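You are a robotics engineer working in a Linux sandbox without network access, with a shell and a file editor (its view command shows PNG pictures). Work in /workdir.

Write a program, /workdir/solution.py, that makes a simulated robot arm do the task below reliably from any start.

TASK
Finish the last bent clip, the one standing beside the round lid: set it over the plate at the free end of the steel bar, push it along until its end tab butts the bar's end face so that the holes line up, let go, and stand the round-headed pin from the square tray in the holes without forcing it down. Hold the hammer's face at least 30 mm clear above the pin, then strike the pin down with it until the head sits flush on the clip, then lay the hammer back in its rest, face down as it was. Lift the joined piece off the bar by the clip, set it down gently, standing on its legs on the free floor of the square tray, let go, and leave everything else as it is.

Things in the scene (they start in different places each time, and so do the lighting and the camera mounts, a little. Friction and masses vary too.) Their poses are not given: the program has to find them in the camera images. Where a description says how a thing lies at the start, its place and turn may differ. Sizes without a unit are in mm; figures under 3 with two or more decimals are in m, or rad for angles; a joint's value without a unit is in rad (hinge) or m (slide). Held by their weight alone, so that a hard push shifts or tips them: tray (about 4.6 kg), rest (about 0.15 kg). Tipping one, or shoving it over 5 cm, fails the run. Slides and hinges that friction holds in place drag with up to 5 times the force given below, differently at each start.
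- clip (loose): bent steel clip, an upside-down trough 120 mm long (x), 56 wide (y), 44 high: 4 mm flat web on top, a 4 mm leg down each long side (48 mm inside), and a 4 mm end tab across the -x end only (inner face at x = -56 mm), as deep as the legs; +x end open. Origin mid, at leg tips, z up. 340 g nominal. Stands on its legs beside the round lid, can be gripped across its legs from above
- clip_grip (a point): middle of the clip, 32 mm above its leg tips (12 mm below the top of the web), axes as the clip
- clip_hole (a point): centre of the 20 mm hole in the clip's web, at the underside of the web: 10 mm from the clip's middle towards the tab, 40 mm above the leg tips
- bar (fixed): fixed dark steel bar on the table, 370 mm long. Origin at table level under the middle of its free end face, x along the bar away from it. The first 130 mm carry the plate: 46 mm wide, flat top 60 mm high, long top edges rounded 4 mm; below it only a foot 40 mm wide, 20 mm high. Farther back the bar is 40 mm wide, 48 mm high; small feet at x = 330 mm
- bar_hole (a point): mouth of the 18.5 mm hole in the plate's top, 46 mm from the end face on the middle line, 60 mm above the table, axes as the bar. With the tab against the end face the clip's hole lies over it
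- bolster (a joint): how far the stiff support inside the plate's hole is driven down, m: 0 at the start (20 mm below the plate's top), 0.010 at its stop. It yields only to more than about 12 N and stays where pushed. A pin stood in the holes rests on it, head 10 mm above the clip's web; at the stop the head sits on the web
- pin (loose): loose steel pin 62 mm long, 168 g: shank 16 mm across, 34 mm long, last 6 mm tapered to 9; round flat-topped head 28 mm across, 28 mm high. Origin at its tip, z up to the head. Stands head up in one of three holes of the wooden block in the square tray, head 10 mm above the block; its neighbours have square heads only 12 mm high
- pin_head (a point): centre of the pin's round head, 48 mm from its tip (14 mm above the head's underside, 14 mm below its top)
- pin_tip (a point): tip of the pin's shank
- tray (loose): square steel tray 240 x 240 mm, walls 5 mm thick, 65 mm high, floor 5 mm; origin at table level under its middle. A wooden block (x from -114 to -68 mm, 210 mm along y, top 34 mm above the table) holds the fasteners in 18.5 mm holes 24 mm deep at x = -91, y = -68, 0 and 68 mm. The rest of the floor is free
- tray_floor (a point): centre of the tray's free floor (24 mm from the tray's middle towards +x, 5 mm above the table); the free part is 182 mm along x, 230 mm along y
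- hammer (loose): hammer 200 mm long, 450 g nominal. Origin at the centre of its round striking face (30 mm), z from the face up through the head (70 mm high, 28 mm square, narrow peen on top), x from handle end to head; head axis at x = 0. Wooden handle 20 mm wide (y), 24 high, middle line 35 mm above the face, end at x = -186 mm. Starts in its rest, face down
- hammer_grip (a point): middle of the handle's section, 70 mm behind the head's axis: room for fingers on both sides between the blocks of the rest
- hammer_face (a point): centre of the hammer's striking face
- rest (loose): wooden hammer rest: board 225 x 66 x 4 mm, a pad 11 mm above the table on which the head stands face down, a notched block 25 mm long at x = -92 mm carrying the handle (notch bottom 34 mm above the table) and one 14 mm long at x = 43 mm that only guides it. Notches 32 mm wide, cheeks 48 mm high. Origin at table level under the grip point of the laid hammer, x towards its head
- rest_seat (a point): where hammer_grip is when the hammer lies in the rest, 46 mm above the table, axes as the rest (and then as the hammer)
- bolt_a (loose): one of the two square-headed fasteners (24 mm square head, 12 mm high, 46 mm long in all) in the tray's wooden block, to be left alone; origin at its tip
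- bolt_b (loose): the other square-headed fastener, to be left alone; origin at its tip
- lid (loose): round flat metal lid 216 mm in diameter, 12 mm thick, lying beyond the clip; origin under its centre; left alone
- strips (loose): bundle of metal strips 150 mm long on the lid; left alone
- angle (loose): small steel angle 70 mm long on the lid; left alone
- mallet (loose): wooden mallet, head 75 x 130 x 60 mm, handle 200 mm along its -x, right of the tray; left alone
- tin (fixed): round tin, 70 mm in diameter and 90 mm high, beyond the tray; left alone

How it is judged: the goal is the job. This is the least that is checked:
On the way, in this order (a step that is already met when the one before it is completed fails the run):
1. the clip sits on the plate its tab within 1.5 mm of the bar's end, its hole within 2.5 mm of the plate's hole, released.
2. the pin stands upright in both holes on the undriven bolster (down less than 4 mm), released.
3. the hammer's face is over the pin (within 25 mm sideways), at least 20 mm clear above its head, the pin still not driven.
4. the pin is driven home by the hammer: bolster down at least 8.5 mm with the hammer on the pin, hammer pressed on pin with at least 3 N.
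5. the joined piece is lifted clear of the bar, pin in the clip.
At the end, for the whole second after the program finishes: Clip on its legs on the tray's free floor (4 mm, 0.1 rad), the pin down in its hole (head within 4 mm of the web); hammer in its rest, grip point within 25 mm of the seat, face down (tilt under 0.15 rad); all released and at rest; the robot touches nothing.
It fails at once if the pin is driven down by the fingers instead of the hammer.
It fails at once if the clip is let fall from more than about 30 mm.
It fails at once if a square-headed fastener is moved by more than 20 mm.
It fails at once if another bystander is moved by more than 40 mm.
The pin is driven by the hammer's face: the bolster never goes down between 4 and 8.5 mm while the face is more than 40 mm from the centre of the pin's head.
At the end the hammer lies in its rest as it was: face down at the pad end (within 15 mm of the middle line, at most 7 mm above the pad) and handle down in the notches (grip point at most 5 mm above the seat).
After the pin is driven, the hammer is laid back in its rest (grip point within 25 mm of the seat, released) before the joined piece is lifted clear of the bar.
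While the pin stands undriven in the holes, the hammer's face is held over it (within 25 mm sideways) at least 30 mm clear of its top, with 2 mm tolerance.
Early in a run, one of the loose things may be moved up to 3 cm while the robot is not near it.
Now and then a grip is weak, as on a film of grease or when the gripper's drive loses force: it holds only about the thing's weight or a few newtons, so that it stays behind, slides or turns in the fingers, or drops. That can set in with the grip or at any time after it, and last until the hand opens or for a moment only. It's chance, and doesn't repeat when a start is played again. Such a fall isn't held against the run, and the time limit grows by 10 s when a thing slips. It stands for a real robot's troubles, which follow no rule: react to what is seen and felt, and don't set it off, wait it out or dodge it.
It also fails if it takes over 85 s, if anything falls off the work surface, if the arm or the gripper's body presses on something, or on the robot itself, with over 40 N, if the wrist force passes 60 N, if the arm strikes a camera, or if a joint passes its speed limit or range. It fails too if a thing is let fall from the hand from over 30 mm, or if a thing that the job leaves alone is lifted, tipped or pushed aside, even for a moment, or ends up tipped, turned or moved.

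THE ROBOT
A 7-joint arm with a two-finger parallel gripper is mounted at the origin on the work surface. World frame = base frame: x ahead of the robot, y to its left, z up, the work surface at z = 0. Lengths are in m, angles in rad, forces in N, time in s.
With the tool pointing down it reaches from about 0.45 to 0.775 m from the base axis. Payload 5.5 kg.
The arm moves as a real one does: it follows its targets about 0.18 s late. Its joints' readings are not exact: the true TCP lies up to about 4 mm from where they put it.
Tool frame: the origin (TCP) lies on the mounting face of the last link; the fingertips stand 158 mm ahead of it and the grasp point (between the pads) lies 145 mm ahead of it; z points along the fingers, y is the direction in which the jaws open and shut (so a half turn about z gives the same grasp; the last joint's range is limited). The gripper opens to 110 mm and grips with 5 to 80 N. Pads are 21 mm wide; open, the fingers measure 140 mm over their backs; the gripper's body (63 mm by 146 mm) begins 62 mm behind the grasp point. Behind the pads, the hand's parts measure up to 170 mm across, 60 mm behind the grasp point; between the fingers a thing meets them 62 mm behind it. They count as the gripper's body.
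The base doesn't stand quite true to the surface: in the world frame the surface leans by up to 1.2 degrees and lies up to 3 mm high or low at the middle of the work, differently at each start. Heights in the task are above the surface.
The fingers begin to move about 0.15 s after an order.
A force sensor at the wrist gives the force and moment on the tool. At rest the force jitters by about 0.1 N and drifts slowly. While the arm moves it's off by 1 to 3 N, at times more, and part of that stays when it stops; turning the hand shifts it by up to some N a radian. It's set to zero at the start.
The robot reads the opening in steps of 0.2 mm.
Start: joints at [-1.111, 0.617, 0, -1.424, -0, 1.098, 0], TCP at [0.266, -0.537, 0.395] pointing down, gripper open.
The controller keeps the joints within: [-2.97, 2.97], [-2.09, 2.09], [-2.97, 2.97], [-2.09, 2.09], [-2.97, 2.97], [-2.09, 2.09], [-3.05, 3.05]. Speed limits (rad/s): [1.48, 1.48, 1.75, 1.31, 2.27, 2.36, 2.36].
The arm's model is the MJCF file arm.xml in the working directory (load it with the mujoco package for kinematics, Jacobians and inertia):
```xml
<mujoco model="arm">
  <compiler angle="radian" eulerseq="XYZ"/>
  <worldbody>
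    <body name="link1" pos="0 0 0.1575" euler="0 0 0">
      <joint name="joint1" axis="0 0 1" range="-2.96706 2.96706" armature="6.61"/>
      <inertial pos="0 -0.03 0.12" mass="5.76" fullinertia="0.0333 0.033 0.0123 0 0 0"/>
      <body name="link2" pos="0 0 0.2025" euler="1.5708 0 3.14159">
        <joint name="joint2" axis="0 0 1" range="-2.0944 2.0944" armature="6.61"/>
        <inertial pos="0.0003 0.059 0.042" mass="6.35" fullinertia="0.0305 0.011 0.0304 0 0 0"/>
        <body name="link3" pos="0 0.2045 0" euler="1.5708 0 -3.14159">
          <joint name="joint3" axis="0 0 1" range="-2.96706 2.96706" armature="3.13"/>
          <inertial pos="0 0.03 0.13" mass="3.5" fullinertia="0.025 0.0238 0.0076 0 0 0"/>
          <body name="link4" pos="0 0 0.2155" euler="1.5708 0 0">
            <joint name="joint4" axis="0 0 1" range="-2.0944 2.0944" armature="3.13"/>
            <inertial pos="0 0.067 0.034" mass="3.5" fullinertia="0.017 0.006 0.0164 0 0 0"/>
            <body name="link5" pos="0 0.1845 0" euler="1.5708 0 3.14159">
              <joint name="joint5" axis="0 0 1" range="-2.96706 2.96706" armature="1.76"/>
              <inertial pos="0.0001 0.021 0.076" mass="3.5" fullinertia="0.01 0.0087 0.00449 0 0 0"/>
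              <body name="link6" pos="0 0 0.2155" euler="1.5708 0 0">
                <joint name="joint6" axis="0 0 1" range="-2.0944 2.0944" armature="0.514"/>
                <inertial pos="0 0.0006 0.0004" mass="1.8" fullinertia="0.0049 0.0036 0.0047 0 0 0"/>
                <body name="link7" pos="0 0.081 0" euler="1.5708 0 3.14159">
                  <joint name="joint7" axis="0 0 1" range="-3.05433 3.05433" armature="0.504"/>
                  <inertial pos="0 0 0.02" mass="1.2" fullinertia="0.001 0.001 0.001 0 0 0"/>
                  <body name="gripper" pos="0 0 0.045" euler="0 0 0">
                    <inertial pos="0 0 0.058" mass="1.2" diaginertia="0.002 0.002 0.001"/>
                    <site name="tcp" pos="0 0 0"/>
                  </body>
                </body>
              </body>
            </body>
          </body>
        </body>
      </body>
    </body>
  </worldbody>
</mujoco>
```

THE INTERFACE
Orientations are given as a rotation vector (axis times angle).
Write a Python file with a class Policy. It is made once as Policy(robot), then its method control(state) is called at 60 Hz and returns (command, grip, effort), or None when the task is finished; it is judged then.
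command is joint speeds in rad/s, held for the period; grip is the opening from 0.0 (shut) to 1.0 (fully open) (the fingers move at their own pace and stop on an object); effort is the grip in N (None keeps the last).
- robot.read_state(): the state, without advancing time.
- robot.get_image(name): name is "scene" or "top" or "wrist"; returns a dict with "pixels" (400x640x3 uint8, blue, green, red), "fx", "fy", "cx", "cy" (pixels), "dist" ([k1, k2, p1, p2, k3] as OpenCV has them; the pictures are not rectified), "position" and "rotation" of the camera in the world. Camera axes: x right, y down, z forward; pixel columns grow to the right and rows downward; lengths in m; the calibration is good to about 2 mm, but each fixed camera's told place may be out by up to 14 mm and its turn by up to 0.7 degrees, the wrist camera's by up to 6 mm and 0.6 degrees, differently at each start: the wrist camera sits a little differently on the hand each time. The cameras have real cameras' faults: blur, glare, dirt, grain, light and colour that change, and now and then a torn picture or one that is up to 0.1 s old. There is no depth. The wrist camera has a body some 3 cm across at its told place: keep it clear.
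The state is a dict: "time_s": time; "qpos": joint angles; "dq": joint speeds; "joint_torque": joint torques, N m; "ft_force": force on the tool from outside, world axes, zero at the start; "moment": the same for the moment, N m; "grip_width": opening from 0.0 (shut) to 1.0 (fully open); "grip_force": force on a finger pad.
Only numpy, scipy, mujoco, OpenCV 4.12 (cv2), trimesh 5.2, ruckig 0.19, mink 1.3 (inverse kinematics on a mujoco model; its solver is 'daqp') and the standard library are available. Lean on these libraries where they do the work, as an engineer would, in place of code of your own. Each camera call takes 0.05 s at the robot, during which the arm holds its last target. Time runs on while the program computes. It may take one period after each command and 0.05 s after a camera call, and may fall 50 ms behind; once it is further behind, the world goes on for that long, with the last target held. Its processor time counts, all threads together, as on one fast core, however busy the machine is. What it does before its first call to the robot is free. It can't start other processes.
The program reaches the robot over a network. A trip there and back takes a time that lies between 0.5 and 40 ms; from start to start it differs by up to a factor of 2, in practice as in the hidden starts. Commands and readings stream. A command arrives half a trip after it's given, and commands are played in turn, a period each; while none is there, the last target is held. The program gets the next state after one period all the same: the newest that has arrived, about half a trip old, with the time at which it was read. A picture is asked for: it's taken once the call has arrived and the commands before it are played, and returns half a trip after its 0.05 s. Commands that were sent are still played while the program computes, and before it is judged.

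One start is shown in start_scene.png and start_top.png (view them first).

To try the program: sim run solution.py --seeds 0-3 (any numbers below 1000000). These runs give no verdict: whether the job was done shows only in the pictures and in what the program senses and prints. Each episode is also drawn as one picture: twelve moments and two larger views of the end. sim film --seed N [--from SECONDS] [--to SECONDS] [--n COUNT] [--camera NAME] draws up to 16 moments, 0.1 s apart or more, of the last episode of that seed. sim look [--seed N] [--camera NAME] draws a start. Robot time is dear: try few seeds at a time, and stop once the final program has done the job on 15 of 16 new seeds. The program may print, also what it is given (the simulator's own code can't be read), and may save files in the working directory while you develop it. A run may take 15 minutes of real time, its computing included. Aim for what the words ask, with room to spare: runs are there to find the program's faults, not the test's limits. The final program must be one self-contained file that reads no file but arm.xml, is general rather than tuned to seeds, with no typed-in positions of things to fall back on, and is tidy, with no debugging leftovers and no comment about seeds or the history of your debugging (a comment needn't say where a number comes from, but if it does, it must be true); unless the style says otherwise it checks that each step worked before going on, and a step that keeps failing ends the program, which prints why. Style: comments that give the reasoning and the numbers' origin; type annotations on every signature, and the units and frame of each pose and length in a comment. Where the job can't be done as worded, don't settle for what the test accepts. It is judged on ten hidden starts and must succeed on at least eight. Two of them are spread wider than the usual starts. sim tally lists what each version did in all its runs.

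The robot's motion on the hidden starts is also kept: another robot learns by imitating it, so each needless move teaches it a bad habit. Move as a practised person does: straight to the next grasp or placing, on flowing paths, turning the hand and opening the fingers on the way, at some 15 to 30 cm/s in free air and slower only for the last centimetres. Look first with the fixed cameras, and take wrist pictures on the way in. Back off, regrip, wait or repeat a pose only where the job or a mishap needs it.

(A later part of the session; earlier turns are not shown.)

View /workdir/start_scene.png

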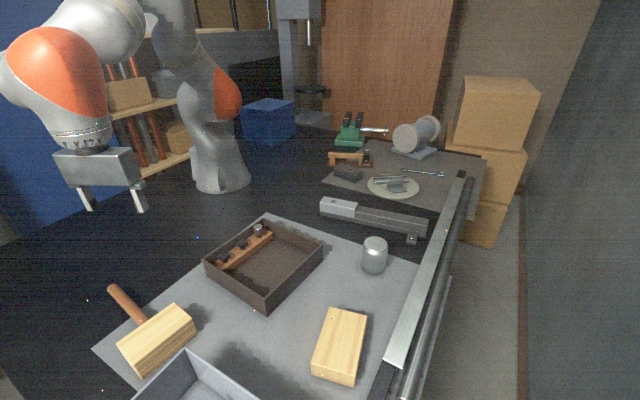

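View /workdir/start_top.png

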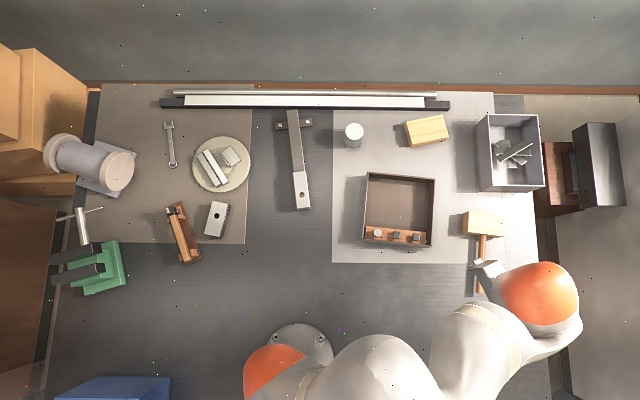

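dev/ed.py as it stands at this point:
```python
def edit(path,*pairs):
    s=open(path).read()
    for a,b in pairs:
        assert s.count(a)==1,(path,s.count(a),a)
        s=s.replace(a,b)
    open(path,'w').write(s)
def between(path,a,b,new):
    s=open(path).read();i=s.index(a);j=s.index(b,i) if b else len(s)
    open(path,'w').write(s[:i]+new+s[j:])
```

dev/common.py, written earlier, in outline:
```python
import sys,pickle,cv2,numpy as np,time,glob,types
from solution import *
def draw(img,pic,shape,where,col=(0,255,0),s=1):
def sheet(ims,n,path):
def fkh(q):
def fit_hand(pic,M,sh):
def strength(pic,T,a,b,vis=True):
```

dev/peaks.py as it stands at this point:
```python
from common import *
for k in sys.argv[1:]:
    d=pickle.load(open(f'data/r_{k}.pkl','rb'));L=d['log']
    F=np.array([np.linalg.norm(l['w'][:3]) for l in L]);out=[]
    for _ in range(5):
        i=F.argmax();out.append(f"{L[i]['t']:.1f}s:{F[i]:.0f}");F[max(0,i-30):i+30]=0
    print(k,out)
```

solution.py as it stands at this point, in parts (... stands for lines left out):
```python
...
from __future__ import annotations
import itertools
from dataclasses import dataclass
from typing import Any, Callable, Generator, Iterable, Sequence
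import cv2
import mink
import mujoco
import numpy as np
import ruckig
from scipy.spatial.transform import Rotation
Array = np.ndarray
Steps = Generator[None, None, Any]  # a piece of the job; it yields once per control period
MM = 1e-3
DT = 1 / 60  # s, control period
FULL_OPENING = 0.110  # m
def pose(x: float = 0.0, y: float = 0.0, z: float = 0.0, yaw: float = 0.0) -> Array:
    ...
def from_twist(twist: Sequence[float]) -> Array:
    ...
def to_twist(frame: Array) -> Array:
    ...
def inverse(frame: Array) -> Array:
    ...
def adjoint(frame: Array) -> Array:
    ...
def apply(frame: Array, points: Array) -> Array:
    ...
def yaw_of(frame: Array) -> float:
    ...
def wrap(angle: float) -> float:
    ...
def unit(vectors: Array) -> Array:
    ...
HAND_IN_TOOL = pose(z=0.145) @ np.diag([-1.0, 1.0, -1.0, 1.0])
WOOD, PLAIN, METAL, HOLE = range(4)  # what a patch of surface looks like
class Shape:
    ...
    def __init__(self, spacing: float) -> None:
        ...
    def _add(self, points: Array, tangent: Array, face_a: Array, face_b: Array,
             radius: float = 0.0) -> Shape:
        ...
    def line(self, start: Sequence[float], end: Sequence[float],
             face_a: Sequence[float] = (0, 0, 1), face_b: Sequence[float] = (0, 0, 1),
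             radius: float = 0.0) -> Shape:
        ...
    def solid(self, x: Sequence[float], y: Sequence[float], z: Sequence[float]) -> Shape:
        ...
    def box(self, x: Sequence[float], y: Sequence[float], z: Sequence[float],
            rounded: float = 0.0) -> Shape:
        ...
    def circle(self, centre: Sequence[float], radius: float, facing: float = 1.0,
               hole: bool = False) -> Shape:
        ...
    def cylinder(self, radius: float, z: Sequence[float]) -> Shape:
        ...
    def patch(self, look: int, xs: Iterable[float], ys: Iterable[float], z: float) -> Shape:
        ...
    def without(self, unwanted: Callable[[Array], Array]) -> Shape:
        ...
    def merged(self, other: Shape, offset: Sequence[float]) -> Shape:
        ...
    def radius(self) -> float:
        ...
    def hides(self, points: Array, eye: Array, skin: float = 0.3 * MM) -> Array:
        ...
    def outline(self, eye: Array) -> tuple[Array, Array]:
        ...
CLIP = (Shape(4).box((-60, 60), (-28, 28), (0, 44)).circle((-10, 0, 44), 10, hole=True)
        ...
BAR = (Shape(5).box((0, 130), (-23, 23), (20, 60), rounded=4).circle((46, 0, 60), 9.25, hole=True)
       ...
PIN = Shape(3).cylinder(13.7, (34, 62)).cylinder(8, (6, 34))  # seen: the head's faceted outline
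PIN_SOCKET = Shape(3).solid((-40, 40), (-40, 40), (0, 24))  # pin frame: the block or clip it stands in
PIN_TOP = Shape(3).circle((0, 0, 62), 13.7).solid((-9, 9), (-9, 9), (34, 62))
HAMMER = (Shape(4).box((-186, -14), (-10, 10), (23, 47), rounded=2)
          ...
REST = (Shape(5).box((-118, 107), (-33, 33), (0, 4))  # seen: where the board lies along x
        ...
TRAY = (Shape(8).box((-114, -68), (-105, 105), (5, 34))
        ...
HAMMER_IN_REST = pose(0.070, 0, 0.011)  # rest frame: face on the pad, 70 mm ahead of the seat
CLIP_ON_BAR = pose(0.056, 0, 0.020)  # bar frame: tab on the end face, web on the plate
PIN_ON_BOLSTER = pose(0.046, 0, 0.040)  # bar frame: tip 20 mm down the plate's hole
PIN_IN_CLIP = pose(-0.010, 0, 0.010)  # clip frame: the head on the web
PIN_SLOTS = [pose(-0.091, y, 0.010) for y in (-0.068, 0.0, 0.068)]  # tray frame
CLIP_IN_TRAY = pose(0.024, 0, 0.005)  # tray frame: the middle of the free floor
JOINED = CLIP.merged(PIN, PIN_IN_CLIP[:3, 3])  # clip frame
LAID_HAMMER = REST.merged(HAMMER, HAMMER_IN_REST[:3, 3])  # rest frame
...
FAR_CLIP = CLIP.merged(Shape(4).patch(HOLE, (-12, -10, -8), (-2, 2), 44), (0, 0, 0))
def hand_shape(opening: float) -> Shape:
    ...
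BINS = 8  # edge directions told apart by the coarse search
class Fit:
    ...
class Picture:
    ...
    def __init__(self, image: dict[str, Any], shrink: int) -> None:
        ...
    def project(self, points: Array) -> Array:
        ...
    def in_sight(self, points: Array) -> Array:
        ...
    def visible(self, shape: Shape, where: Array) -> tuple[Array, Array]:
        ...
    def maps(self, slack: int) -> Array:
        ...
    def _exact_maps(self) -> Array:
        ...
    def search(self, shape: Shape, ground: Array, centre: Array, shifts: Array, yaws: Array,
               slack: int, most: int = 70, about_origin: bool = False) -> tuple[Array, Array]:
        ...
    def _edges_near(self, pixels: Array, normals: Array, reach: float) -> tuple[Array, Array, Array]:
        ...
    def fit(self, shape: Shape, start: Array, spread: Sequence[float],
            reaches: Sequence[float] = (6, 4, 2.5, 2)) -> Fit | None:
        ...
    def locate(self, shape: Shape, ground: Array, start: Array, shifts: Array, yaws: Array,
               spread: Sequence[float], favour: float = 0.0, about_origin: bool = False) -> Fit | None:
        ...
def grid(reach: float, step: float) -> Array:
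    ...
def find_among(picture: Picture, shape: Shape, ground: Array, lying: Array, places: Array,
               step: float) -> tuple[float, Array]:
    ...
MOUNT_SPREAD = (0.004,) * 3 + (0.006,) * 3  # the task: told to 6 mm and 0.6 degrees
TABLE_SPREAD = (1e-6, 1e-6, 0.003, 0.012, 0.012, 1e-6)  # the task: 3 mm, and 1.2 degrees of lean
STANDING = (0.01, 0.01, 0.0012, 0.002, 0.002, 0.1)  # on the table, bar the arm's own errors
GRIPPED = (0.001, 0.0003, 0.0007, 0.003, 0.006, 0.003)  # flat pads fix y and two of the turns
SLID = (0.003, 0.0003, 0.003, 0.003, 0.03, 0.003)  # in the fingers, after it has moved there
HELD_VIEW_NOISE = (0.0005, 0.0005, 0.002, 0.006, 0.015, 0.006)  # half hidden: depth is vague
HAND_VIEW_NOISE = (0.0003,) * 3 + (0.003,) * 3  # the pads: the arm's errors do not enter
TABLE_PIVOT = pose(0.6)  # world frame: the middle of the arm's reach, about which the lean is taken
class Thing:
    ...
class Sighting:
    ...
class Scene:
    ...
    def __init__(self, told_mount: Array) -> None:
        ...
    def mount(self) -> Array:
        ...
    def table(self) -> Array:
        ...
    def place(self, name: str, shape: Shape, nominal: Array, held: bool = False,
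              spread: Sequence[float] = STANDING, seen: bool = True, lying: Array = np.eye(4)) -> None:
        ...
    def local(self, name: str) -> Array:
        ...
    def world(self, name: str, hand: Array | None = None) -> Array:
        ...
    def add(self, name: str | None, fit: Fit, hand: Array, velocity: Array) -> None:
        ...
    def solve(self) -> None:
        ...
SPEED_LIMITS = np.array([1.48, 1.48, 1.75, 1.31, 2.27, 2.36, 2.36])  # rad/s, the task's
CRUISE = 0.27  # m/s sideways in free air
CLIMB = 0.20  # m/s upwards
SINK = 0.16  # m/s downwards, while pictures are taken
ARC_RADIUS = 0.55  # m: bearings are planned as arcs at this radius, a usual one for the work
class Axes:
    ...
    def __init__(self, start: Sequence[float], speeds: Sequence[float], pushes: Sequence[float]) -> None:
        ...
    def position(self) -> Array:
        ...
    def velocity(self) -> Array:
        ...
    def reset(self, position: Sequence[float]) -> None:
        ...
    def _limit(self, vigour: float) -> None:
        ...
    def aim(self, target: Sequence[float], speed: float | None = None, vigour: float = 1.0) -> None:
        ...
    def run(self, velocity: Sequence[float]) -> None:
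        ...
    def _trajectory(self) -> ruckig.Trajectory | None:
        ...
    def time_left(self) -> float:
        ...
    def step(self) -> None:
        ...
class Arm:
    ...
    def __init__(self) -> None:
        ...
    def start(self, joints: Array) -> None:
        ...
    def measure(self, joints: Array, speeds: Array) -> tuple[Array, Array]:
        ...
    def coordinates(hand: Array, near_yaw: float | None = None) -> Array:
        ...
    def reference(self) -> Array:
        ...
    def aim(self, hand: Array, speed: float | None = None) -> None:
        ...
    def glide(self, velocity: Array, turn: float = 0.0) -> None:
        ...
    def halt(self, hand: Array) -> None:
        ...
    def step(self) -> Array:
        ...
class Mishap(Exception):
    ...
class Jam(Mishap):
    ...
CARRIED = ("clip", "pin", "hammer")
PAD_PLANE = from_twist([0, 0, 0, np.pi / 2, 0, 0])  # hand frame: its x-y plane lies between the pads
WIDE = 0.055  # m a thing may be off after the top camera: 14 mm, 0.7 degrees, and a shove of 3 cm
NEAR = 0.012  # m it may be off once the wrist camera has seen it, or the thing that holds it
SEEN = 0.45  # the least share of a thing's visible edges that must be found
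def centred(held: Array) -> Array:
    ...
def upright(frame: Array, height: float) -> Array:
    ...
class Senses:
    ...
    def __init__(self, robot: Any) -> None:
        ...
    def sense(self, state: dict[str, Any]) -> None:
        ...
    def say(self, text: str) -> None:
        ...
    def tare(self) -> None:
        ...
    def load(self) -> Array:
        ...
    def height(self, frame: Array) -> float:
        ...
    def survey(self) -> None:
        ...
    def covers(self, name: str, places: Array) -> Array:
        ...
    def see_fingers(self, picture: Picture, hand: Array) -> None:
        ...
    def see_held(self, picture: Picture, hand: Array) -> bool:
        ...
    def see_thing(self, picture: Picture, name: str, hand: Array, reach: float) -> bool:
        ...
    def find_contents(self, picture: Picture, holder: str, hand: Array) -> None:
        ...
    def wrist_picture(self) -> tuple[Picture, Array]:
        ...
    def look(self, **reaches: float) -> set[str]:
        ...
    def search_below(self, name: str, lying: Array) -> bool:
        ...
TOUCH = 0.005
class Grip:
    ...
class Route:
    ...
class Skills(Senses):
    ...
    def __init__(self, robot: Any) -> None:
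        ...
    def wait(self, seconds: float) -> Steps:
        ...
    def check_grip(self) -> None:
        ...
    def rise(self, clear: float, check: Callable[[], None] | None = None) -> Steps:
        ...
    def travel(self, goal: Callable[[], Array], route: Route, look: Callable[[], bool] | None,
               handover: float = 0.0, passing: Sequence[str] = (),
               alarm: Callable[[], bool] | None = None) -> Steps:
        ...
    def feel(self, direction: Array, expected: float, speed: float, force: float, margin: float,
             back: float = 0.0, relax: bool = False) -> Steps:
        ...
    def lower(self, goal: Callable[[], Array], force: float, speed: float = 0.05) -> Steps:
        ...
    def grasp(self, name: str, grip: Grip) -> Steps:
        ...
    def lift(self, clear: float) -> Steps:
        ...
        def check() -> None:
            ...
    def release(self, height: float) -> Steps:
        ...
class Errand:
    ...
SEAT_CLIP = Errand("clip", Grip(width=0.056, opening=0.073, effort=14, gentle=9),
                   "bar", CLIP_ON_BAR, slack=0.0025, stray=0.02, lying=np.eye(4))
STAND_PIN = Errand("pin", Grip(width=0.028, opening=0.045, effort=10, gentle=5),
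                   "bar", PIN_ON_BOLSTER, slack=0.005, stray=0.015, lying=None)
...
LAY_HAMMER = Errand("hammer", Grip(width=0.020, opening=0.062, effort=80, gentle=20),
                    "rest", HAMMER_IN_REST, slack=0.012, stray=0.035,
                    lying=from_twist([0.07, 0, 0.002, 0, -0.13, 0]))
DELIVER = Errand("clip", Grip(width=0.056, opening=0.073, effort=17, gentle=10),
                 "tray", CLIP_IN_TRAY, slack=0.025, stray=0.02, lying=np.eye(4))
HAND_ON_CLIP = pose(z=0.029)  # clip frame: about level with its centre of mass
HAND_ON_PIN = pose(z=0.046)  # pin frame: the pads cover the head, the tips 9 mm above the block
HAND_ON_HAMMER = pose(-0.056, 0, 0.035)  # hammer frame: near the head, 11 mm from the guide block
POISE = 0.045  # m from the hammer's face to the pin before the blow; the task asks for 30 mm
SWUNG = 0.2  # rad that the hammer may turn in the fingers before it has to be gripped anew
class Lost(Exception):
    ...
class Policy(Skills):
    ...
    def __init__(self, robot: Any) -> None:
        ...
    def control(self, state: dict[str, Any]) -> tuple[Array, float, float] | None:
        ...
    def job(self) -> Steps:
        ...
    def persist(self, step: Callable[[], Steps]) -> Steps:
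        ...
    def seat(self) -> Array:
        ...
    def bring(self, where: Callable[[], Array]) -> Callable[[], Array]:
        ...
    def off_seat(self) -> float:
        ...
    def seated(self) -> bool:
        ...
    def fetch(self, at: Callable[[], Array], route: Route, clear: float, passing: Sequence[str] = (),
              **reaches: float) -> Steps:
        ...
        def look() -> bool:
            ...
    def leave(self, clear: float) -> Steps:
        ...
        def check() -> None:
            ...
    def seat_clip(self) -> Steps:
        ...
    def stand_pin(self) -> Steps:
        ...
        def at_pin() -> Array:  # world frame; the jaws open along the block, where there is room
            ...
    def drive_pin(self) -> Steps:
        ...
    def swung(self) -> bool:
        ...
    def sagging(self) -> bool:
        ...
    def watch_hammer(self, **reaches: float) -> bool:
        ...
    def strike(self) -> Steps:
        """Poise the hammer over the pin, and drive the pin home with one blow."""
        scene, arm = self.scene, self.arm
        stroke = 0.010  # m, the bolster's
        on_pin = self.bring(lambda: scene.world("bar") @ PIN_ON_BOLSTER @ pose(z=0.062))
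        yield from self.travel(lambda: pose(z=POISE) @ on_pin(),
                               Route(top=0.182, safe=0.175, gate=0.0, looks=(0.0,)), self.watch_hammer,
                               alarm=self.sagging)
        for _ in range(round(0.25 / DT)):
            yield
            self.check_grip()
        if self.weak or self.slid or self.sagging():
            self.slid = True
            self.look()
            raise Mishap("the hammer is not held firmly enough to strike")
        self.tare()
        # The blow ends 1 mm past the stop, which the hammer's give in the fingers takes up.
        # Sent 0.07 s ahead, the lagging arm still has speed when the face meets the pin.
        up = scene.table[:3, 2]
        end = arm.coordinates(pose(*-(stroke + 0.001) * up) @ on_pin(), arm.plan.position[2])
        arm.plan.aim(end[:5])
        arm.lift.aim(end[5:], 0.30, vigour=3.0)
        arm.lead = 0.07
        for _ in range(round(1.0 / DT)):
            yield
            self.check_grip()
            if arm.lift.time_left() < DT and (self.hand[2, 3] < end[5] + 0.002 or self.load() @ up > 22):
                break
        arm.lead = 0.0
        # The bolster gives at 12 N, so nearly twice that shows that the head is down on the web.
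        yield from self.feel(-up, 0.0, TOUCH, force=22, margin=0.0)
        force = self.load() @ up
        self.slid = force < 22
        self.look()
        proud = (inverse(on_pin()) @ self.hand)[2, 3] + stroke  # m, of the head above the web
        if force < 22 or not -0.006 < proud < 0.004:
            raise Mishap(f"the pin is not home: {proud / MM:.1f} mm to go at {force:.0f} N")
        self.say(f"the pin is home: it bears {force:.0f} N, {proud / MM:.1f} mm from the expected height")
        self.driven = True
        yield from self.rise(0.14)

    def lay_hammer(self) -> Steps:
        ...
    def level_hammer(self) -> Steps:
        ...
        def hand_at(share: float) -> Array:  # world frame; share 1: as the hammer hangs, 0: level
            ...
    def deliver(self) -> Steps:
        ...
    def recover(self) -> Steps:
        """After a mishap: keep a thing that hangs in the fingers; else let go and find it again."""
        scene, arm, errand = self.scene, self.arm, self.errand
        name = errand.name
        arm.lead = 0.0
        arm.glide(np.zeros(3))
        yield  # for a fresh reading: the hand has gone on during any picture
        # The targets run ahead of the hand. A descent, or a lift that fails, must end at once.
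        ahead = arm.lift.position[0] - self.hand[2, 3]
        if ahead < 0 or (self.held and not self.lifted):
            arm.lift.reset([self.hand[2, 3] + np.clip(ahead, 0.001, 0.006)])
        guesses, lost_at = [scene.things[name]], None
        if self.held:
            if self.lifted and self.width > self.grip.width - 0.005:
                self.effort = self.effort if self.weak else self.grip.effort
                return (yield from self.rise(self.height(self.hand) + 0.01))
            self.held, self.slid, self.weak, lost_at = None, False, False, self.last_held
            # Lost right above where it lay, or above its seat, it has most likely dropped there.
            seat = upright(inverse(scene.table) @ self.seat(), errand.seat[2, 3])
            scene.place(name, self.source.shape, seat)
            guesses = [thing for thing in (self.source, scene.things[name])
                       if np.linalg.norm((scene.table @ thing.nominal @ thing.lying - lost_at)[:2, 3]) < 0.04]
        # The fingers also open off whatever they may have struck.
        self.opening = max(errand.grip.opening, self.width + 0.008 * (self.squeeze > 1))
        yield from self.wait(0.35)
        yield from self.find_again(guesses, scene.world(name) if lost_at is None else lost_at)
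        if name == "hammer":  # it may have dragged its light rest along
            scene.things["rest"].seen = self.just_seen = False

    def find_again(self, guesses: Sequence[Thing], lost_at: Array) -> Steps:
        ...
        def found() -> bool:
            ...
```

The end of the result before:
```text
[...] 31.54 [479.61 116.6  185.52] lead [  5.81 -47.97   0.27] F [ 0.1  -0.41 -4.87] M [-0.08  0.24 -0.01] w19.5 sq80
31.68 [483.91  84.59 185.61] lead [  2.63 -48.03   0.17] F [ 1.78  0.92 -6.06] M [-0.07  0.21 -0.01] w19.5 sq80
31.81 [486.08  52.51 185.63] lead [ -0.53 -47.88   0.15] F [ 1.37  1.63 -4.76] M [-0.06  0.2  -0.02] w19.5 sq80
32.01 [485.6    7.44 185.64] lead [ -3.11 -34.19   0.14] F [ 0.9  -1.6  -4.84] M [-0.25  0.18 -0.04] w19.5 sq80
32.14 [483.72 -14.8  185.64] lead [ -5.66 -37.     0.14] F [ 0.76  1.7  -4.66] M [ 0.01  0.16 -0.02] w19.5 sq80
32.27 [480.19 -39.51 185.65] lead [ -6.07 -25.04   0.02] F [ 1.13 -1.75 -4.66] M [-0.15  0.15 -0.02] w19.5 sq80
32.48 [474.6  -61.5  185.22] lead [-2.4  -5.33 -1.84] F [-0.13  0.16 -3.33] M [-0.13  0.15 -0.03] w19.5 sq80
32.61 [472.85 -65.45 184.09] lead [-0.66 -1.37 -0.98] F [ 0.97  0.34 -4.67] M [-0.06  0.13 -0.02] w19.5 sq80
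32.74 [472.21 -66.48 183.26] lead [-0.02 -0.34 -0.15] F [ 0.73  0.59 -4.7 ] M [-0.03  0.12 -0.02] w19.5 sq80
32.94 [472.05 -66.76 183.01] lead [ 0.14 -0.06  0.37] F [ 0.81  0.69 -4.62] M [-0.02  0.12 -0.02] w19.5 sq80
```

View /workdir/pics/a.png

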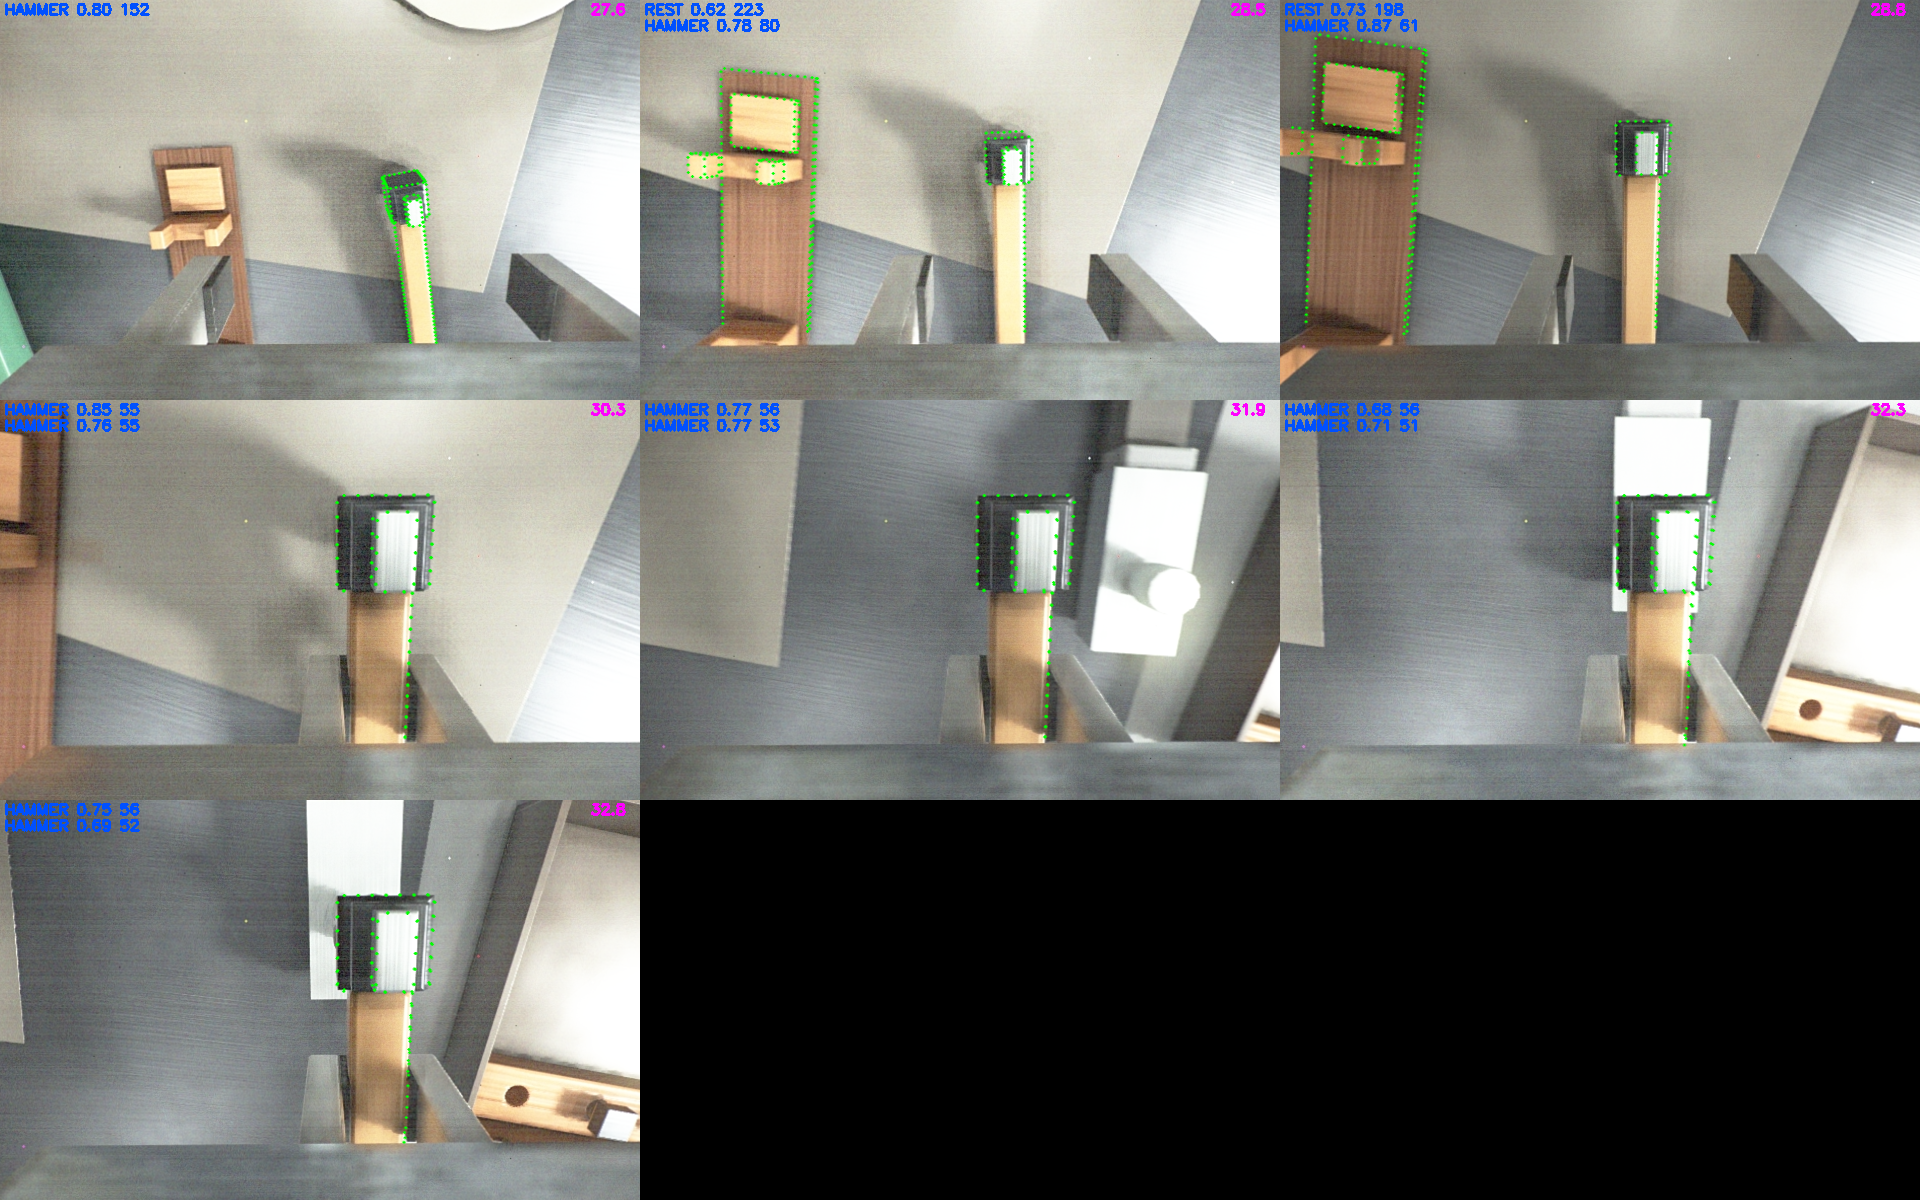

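```bash
cd /workdir && python - <<'E'
import sys; sys.path.insert(0,'dev')
from ed import *
edit('src/g_job.py',
("""        if self.weak or self.slid or self.sagging():
            self.slid = True
            self.look()
            raise""","""        if self.slid or self.sagging():
            self.slid = True
            self.watch_hammer()
        if self.weak or self.slid:
            raise"""),
("""        if name == "hammer":  # it may have dragged""","""        if name == "hammer" and self.off_seat() < 0.05:  # it may have dragged"""))
E
cat src/*.py > solution.py; python -m pyflakes solution.py; sim run solution.py --seeds 100-107
```

```text
seed 100: ran (41.94 s, 0.51 s of it while the program computed)
  peaks (forces smoothed over 0.04 s; joint_speed as a share of its limit): {'wrist_N': 32.01, 'joint_speed': 0.57}
  printed:
     13.4 s  the clip is seated on the bar, 1.0 mm off
     21.7 s  the pin is seated on the bar, 0.6 mm off
     28.3 s  the pin is home: it bears 25 N, 0.1 mm from the expected height
     32.5 s  the hammer is seated on the rest, 0.3 mm off
     40.1 s  the clip is seated on the tray, 0.3 mm off
     40.2 s  done
seed 101: ran (39.24 s, 0.49 s of it while the program computed)
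  peaks (forces smoothed over 0.04 s; joint_speed as a share of its limit): {'wrist_N': 26.55, 'joint_speed': 0.33}
  printed:
     12.6 s  the clip is seated on the bar, 0.4 mm off
     19.5 s  the pin is seated on the bar, 0.6 mm off
     26.0 s  the pin is home: it bears 23 N, -1.0 mm from the expected height
     30.1 s  the hammer is seated on the rest, 0.5 mm off
     37.5 s  the clip is seated on the tray, 0.4 mm off
     37.5 s  done
seed 102: ran (26.37 s, 0.7 s of it while the program computed)
  peaks (forces smoothed over 0.04 s; joint_speed as a share of its limit): {'wrist_N': 20.16, 'joint_speed': 0.54}
  printed:
      6.2 s  the clip has moved in the fingers: 14 mm, 0.07 rad
      6.2 s  the clip stays behind
     13.1 s  the clip is seated on the bar, 1.4 mm off
     17.5 s  the pin has moved in the fingers: 23 mm, 0.34 rad
     19.1 s  the pin has moved in the fingers: 5 mm, 0.08 rad
     19.1 s  the pin stops 16 mm above its seat
     19.4 s  the pin has moved in the fingers: 9 mm, -0.06 rad
     20.6 s  the pin has moved in the fingers: 2 mm, 0.02 rad
     20.6 s  the pin stops 22 mm above its seat
     21.5 s  the pin has moved in the fingers: 35 mm, -0.35 rad
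     23.0 s  the pin lies 53.8 mm off its seat
     24.5 s  giving up: the pin does not stand upright anywhere near where it was last
seed 103: ran (40.36 s, 0.66 s of it while the program computed)
  peaks (forces smoothed over 0.04 s; joint_speed as a share of its limit): {'wrist_N': 26.41, 'joint_speed': 0.47}
  printed:
     12.2 s  the clip is seated on the bar, 0.2 mm off
     20.5 s  the pin is seated on the bar, 0.8 mm off
     26.9 s  the pin is home: it bears 22 N, -0.3 mm from the expected height
     31.0 s  the hammer is seated on the rest, 0.1 mm off
     38.6 s  the clip is seated on the tray, 0.3 mm off
     38.6 s  done
seed 104: ran (41.08 s, 0.92 s of it while the program computed)
  peaks (forces smoothed over 0.04 s; joint_speed as a share of its limit): {'wrist_N': 34.96, 'joint_speed': 0.33}
  printed:
     12.3 s  the clip is seated on the bar, 0.5 mm off
     19.7 s  the pin is seated on the bar, 0.7 mm off
     27.1 s  the pin is home: it bears 27 N, 0.4 mm from the expected height
     31.7 s  the hammer is seated on the rest, 0.3 mm off
     39.3 s  the clip is seated on the tray, 0.4 mm off
     39.4 s  done
seed 105: ran (41.53 s, 0.48 s of it while the program computed)
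  peaks (forces smoothed over 0.04 s; joint_speed as a share of its limit): {'wrist_N': 28.61, 'joint_speed': 0.52}
  printed:
      8.3 s  the clip has moved in the fingers: 7 mm, -0.01 rad
     12.5 s  the clip is seated on the bar, 0.4 mm off
     19.6 s  the pin is seated on the bar, 0.7 mm off
     27.5 s  the pin is home: it bears 24 N, -0.2 mm from the expected height
     32.4 s  the hammer is seated on the rest, 0.2 mm off
     39.8 s  the clip is seated on the tray, 0.5 mm off
     39.8 s  done
seed 106: ran (40.73 s, 0.92 s of it while the program computed)
  peaks (forces smoothed over 0.04 s; joint_speed as a share of its limit): {'wrist_N': 28.17, 'joint_speed': 0.52}
  printed:
     13.4 s  the clip is seated on the bar, 0.3 mm off
     19.6 s  the pin is seated on the bar, 1.2 mm off
     27.0 s  the pin is home: it bears 23 N, -0.9 mm from the expected height
     31.9 s  the hammer is seated on the rest, 0.4 mm off
     38.9 s  the clip is seated on the tray, 0.3 mm off
     38.9 s  done
seed 107: ran (44.45 s, 0.47 s of it while the program computed)
  peaks (forces smoothed over 0.04 s; joint_speed as a share of its limit): {'wrist_N': 27.08, 'joint_speed': 0.62}
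  printed:
     14.7 s  the clip is seated on the bar, 0.7 mm off
     21.5 s  the pin is seated on the bar, 1.1 mm off
     25.4 s  the grip on the hammer is weak (60 N): squeezing harder
     25.4 s  the grip is too weak to lift the hammer
     30.6 s  the pin is home: it bears 22 N, -1.1 mm from the expected height
     35.4 s  the hammer is seated on the rest, 0.4 mm off
     42.7 s  the clip is seated on the tray, 0.3 mm off
     42.7 s  done
seed 100 drawn, picture: /workdir/pics/film_69_100.png
seed 101 drawn, picture: /workdir/pics/film_69_101.png
seed 102 drawn, picture: /workdir/pics/film_69_102.png
seed 103 drawn, picture: /workdir/pics/film_69_103.png
seed 104 drawn, picture: /workdir/pics/film_69_104.png
seed 105 drawn, picture: /workdir/pics/film_69_105.png
seed 106 drawn, picture: /workdir/pics/film_69_106.png
seed 107 drawn, picture: /workdir/pics/film_69_107.png
8 run
```

```bash
cd /workdir && sim film --seed 102 --from 15.2 --to 22.7 --n 16 --camera wrist
```

View /workdir/pics/film_69_102.png

```text
picture: /workdir/pics/part_4_102.png
```

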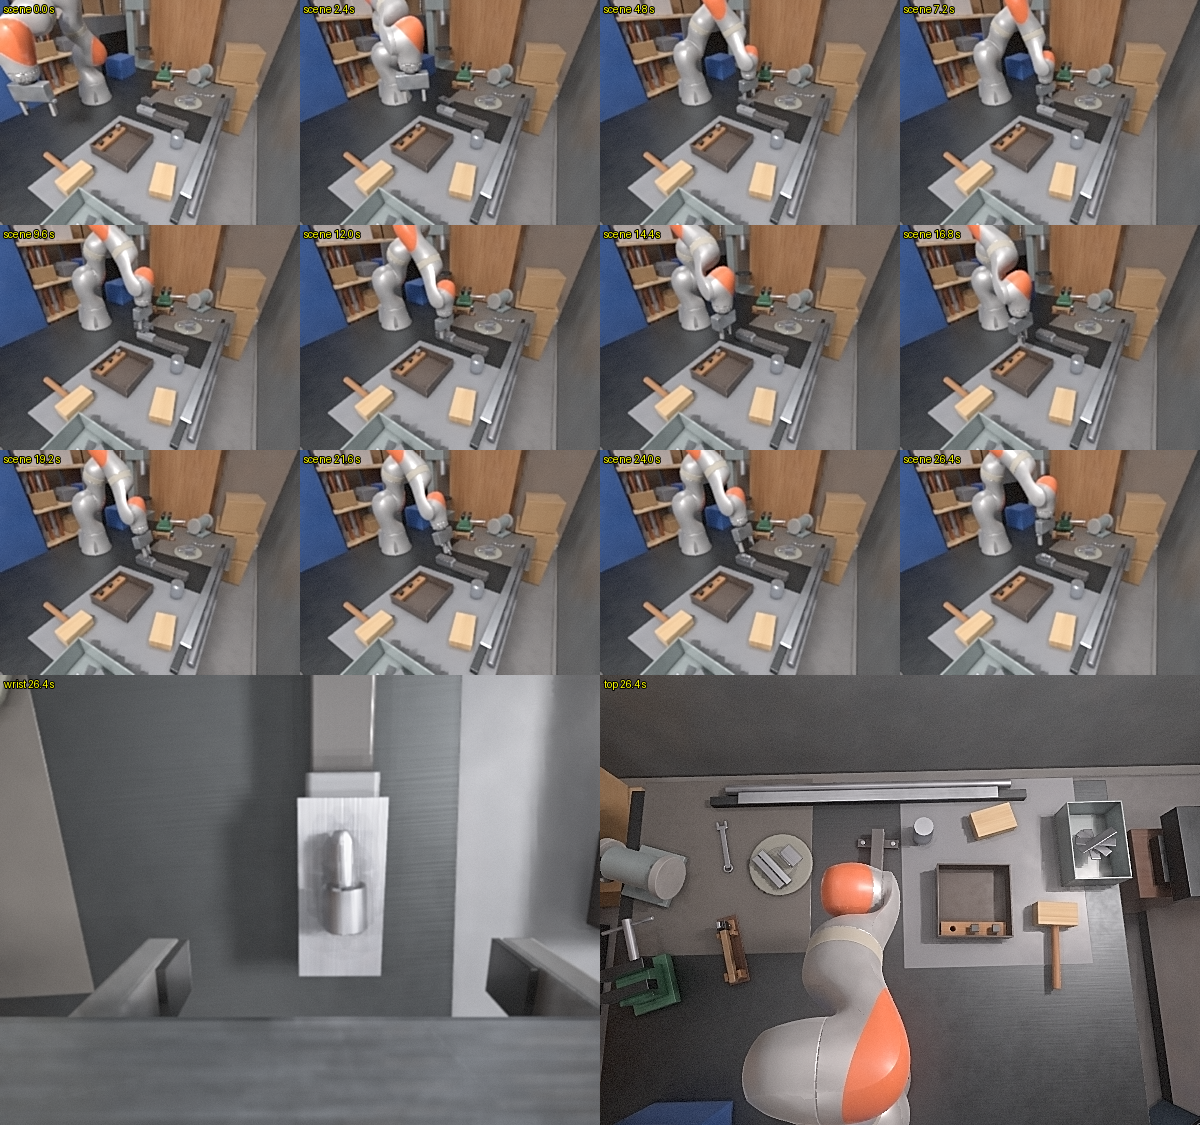

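View /workdir/pics/part_4_102.png

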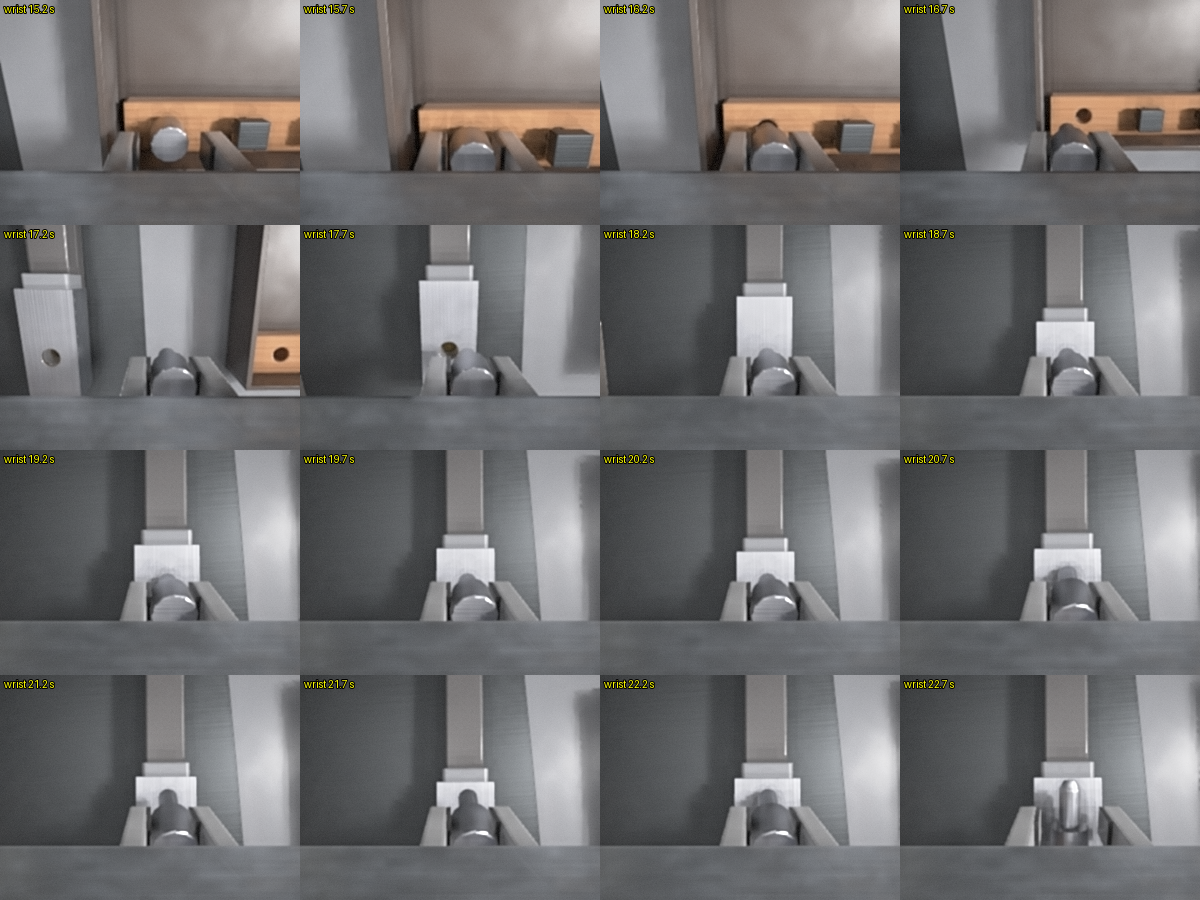

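```bash
cd /workdir && cat > dev/t_held2.py <<'E'
from common import *
import solution as S
from concurrent.futures import ProcessPoolExecutor
def run(k):
    out=[]
    d=pickle.load(open(f'data/r_{k}.pkl','rb')); view=inverse(d['mount'])
    for p in d['pics']:
        if not p['held'] or not p['fits']: continue
        f=p['fits'][0]
        if f['name'].lower().replace('joined','clip')!=p['held']: continue
        sh=getattr(S,f['name']); pic=Picture(p['image'],2); pic.blockers=[(hand_shape(p['width']),view)]
        before=centred(d['mount']@f['start'])
        a=pic.fit(sh,view@before,(0.001, 0.0006, 0.001, 0.005, 0.01, 0.005), (4, 2.5, 2))
        if not a: continue
        row=[k,round(p['t'],1),f['name'],a.merit,a.support,a.count]
        for turns,shifts in ((np.arange(-21,70,3),grid(0.021,0.003)+[0,-.009]),(np.arange(-9,10,3),grid(0.021,0.003)+[0,-.009]),(np.arange(-6,7,3),grid(0.009,0.003)+[0,-.006])):
            o=pic.locate(sh,view@PAD_PLANE,inverse(PAD_PLANE)@before,shifts,-np.radians(turns),(0.002, 0.0006, 0.002, 0.005, 0.02, 0.005),about_origin=True)
            tw=to_twist(centred(d['mount']@o.pose))-to_twist(before) if o else np.zeros(6)
            row.append((o.merit if o else 0,o.count if o else 0,tw[0]*1e3,tw[2]*1e3,tw[4]))
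        out.append(row)
    return out
if __name__=='__main__':
    with ProcessPoolExecutor(4) as ex: R=sum(ex.map(run,range(9,40)),[])
    pickle.dump(R,open('data/held2.pkl','wb'))
    for n in ('PIN','CLIP','JOINED','HAMMER'):
        r=[x for x in R if x[2]==n]; print(n,len(r),'merit pct',np.percentile([x[3] for x in r],[5,25,50]))
        for x in r:
            if max(o[0] for o in x[6:])>x[3]+.05: print('  ',x[0],x[1],f"m{x[3]:.2f} s{x[4]:.2f} n{x[5]} |",' | '.join(f"m{o[0]:.2f} n{o[1]} x{o[2]:.0f} z{o[3]:.0f} r{o[4]:.2f}" for o in x[6:]))
E
OMP_NUM_THREADS=1 python dev/t_held2.py
```

```text
PIN 92 merit pct [0.2905 0.358  0.4018]
   10 15.3 m0.43 s0.65 n60 | m0.51 n60 x2 z1 r-0.02 | m0.51 n60 x2 z1 r-0.02 | m0.51 n60 x2 z1 r-0.02
   12 15.3 m0.41 s0.64 n56 | m0.47 n54 x1 z1 r-0.01 | m0.47 n54 x1 z1 r-0.01 | m0.47 n54 x1 z1 r-0.01
   13 14.9 m0.50 s0.65 n57 | m0.55 n55 x1 z1 r0.00 | m0.55 n55 x1 z1 r0.00 | m0.55 n55 x1 z1 r0.00
   13 16.9 m0.44 s0.62 n56 | m0.49 n55 x1 z2 r0.01 | m0.49 n55 x1 z2 r0.01 | m0.49 n55 x1 z2 r0.01
   14 15.3 m0.37 s0.60 n60 | m0.47 n18 x-40 z3 r0.63 | m0.42 n61 x-0 z-3 r0.01 | m0.42 n61 x-0 z-3 r0.01
   15 19.1 m0.25 s0.38 n66 | m0.21 n26 x-29 z-2 r0.39 | m0.32 n67 x2 z-1 r-0.04 | m0.32 n67 x2 z-1 r-0.04
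   26 15.2 m0.31 s0.63 n65 | m0.37 n20 x-27 z4 r0.41 | m0.33 n66 x2 z1 r-0.03 | m0.33 n66 x2 z1 r-0.03
   31 20.2 m0.36 s0.52 n65 | m0.48 n64 x1 z3 r-0.00 | m0.48 n64 x1 z3 r-0.00 | m0.48 n64 x1 z3 r-0.00
   32 15.1 m0.38 s0.68 n56 | m0.54 n15 x-25 z-1 r0.37 | m0.38 n56 x1 z1 r-0.01 | m0.38 n56 x1 z1 r-0.01
   33 15.7 m0.49 s0.66 n61 | m0.54 n62 x1 z-1 r-0.01 | m0.54 n62 x1 z-1 r-0.01 | m0.54 n62 x1 z-1 r-0.01
   34 17.9 m0.43 s0.65 n52 | m0.51 n17 x-23 z6 r0.39 | m0.42 n51 x1 z0 r-0.00 | m0.42 n51 x1 z0 r-0.00
   36 16.9 m0.15 s0.27 n51 | m0.44 n20 x-21 z-13 r0.34 | m0.38 n60 x-1 z-13 r0.04 | m0.38 n60 x-1 z-13 r0.04
   36 18.7 m0.48 s0.65 n51 | m0.57 n51 x2 z5 r0.00 | m0.57 n51 x2 z5 r0.00 | m0.57 n51 x2 z5 r0.00
   38 14.8 m0.15 s0.28 n58 | m0.35 n23 x-26 z-17 r0.39 | m0.46 n59 x-0 z-15 r0.01 | m0.46 n59 x-0 z-15 r0.01
   39 17.7 m0.39 s0.64 n53 | m0.45 n52 x-0 z2 r0.01 | m0.45 n52 x-0 z2 r0.01 | m0.45 n52 x-0 z2 r0.01
   39 18.0 m0.37 s0.55 n53 | m0.48 n53 x-0 z2 r0.01 | m0.48 n53 x-0 z2 r0.01 | m0.48 n53 x-0 z2 r0.01
CLIP 87 merit pct [0.5217 0.643  0.6979]
   25 7.8 m0.71 s0.88 n66 | m0.77 n65 x0 z0 r0.00 | m0.77 n65 x0 z0 r0.00 | m0.77 n65 x0 z0 r0.00
   34 6.6 m0.32 s0.46 n59 | m0.76 n68 x1 z-15 r-0.01 | m0.76 n68 x1 z-15 r-0.01 | m0.76 n68 x1 z-15 r-0.01
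   34 9.6 m0.58 s0.80 n59 | m0.70 n59 x1 z-2 r-0.03 | m0.70 n59 x1 z-2 r-0.03 | m0.70 n59 x1 z-2 r-0.03
JOINED 57 merit pct [0.51   0.6063 0.6394]
   16 39.8 m0.28 s0.45 n66 | m0.54 n89 x1 z-19 r-0.02 | m0.54 n89 x1 z-19 r-0.02 | m0.53 n89 x-0 z-18 r0.02
   17 34.3 m0.62 s0.82 n66 | m0.68 n67 x1 z-2 r-0.02 | m0.68 n67 x1 z-2 r-0.02 | m0.68 n67 x1 z-2 r-0.02
   36 39.8 m0.70 s0.89 n57 | m0.75 n57 x1 z-1 r-0.02 | m0.75 n57 x1 z-1 r-0.02 | m0.75 n57 x1 z-1 r-0.02
   37 34.5 m0.29 s0.42 n66 | m0.51 n88 x-0 z-14 r0.01 | m0.51 n88 x-0 z-14 r0.01 | m0.51 n88 x-0 z-14 r0.01
HAMMER 174 merit pct [0.2495 0.4961 0.5689]
   14 29.1 m0.64 s0.82 n51 | m0.72 n51 x0 z1 r-0.00 | m0.72 n51 x0 z1 r-0.00 | m0.72 n51 x0 z1 r-0.00
   20 30.5 m0.43 s0.69 n54 | m0.52 n58 x1 z1 r-0.03 | m0.52 n58 x1 z1 r-0.03 | m0.52 n58 x1 z1 r-0.03
   25 24.0 m0.13 s0.33 n52 | m0.52 n82 x-67 z-42 r1.10 | m0.28 n61 x-19 z-30 r0.16 | m0.18 n50 x-9 z-2 r0.08
   25 33.8 m0.57 s0.74 n47 | m0.63 n51 x-1 z-0 r0.02 | m0.63 n51 x-1 z-0 r0.02 | m0.63 n51 x-1 z-0 r0.02
   26 24.8 m0.13 s0.25 n53 | m0.49 n82 x-75 z-43 r1.18 | m0.22 n64 x-17 z-5 r0.18 | m0.21 n61 x-11 z-6 r0.13
   26 39.8 m0.40 s0.63 n57 | m0.48 n57 x-0 z-3 r0.02 | m0.48 n57 x-0 z-3 r0.02 | m0.48 n57 x-0 z-3 r0.02
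   27 24.0 m0.50 s0.72 n58 | m0.55 n51 x-1 z-2 r0.02 | m0.55 n51 x-1 z-2 r0.02 | m0.55 n51 x-1 z-2 r0.02
   27 25.6 m0.12 s0.29 n56 | m0.47 n81 x-73 z-43 r1.15 | m0.13 n66 x-6 z-32 r0.05 | m0.17 n61 x-11 z-7 r0.13
   28 29.1 m0.08 s0.20 n55 | m0.55 n79 x-72 z-37 r1.19 | m0.25 n66 x-23 z-35 r0.15 | m0.12 n59 x-12 z-4 r0.13
   30 26.9 m0.09 s0.28 n50 | m0.31 n65 x-83 z-22 r1.17 | m0.23 n47 x-21 z-11 r0.08 | m0.17 n58 x4 z-11 r0.00
   30 34.2 m0.21 s0.42 n64 | m0.37 n65 x12 z8 r-0.18 | m0.37 n65 x12 z8 r-0.18 | m0.31 n59 x7 z5 r-0.11
   32 27.4 m0.09 s0.24 n50 | m0.31 n49 x-13 z-10 r0.03 | m0.31 n49 x-13 z-10 r0.03 | m0.22 n51 x-5 z-10 r0.00
   32 27.8 m0.18 s0.33 n49 | m0.36 n75 x-36 z-6 r0.66 | m0.29 n58 x-10 z-2 r0.18 | m0.27 n49 x-0 z-4 r0.00
   32 30.0 m0.36 s0.64 n75 | m0.46 n71 x-8 z6 r0.15 | m0.46 n71 x-8 z6 r0.15 | m0.47 n71 x-7 z5 r0.13
   33 23.7 m0.27 s0.44 n57 | m0.51 n62 x-11 z-12 r0.23 | m0.50 n62 x-7 z-13 r0.19 | m0.49 n68 x-3 z-13 r0.13
   35 23.0 m0.27 s0.38 n50 | m0.44 n62 x-3 z-8 r0.09 | m0.44 n62 x-3 z-8 r0.09 | m0.44 n62 x-3 z-8 r0.09
   35 23.6 m0.54 s0.73 n62 | m0.64 n62 x-1 z1 r0.02 | m0.64 n62 x-1 z1 r0.02 | m0.64 n62 x-1 z1 r0.02
   35 26.0 m0.10 s0.19 n67 | m0.50 n79 x-67 z-30 r1.05 | m0.25 n62 x-17 z-27 r0.08 | m0.15 n59 x-9 z-24 r0.10
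   35 27.3 m0.53 s0.78 n79 | m0.58 n73 x-2 z-2 r0.05 | m0.58 n73 x-2 z-2 r0.05 | m0.58 n73 x-2 z-2 r0.05
   36 26.6 m0.50 s0.68 n60 | m0.67 n60 x0 z-0 r0.02 | m0.67 n60 x0 z-0 r0.02 | m0.67 n60 x0 z-0 r0.02
   36 29.4 m0.66 s0.84 n55 | m0.71 n60 x1 z1 r-0.01 | m0.71 n60 x1 z1 r-0.01 | m0.71 n60 x1 z1 r-0.01
   39 25.5 m0.51 s0.69 n55 | m0.57 n55 x0 z-1 r0.01 | m0.57 n55 x0 z-1 r0.01 | m0.57 n55 x0 z-1 r0.01
```

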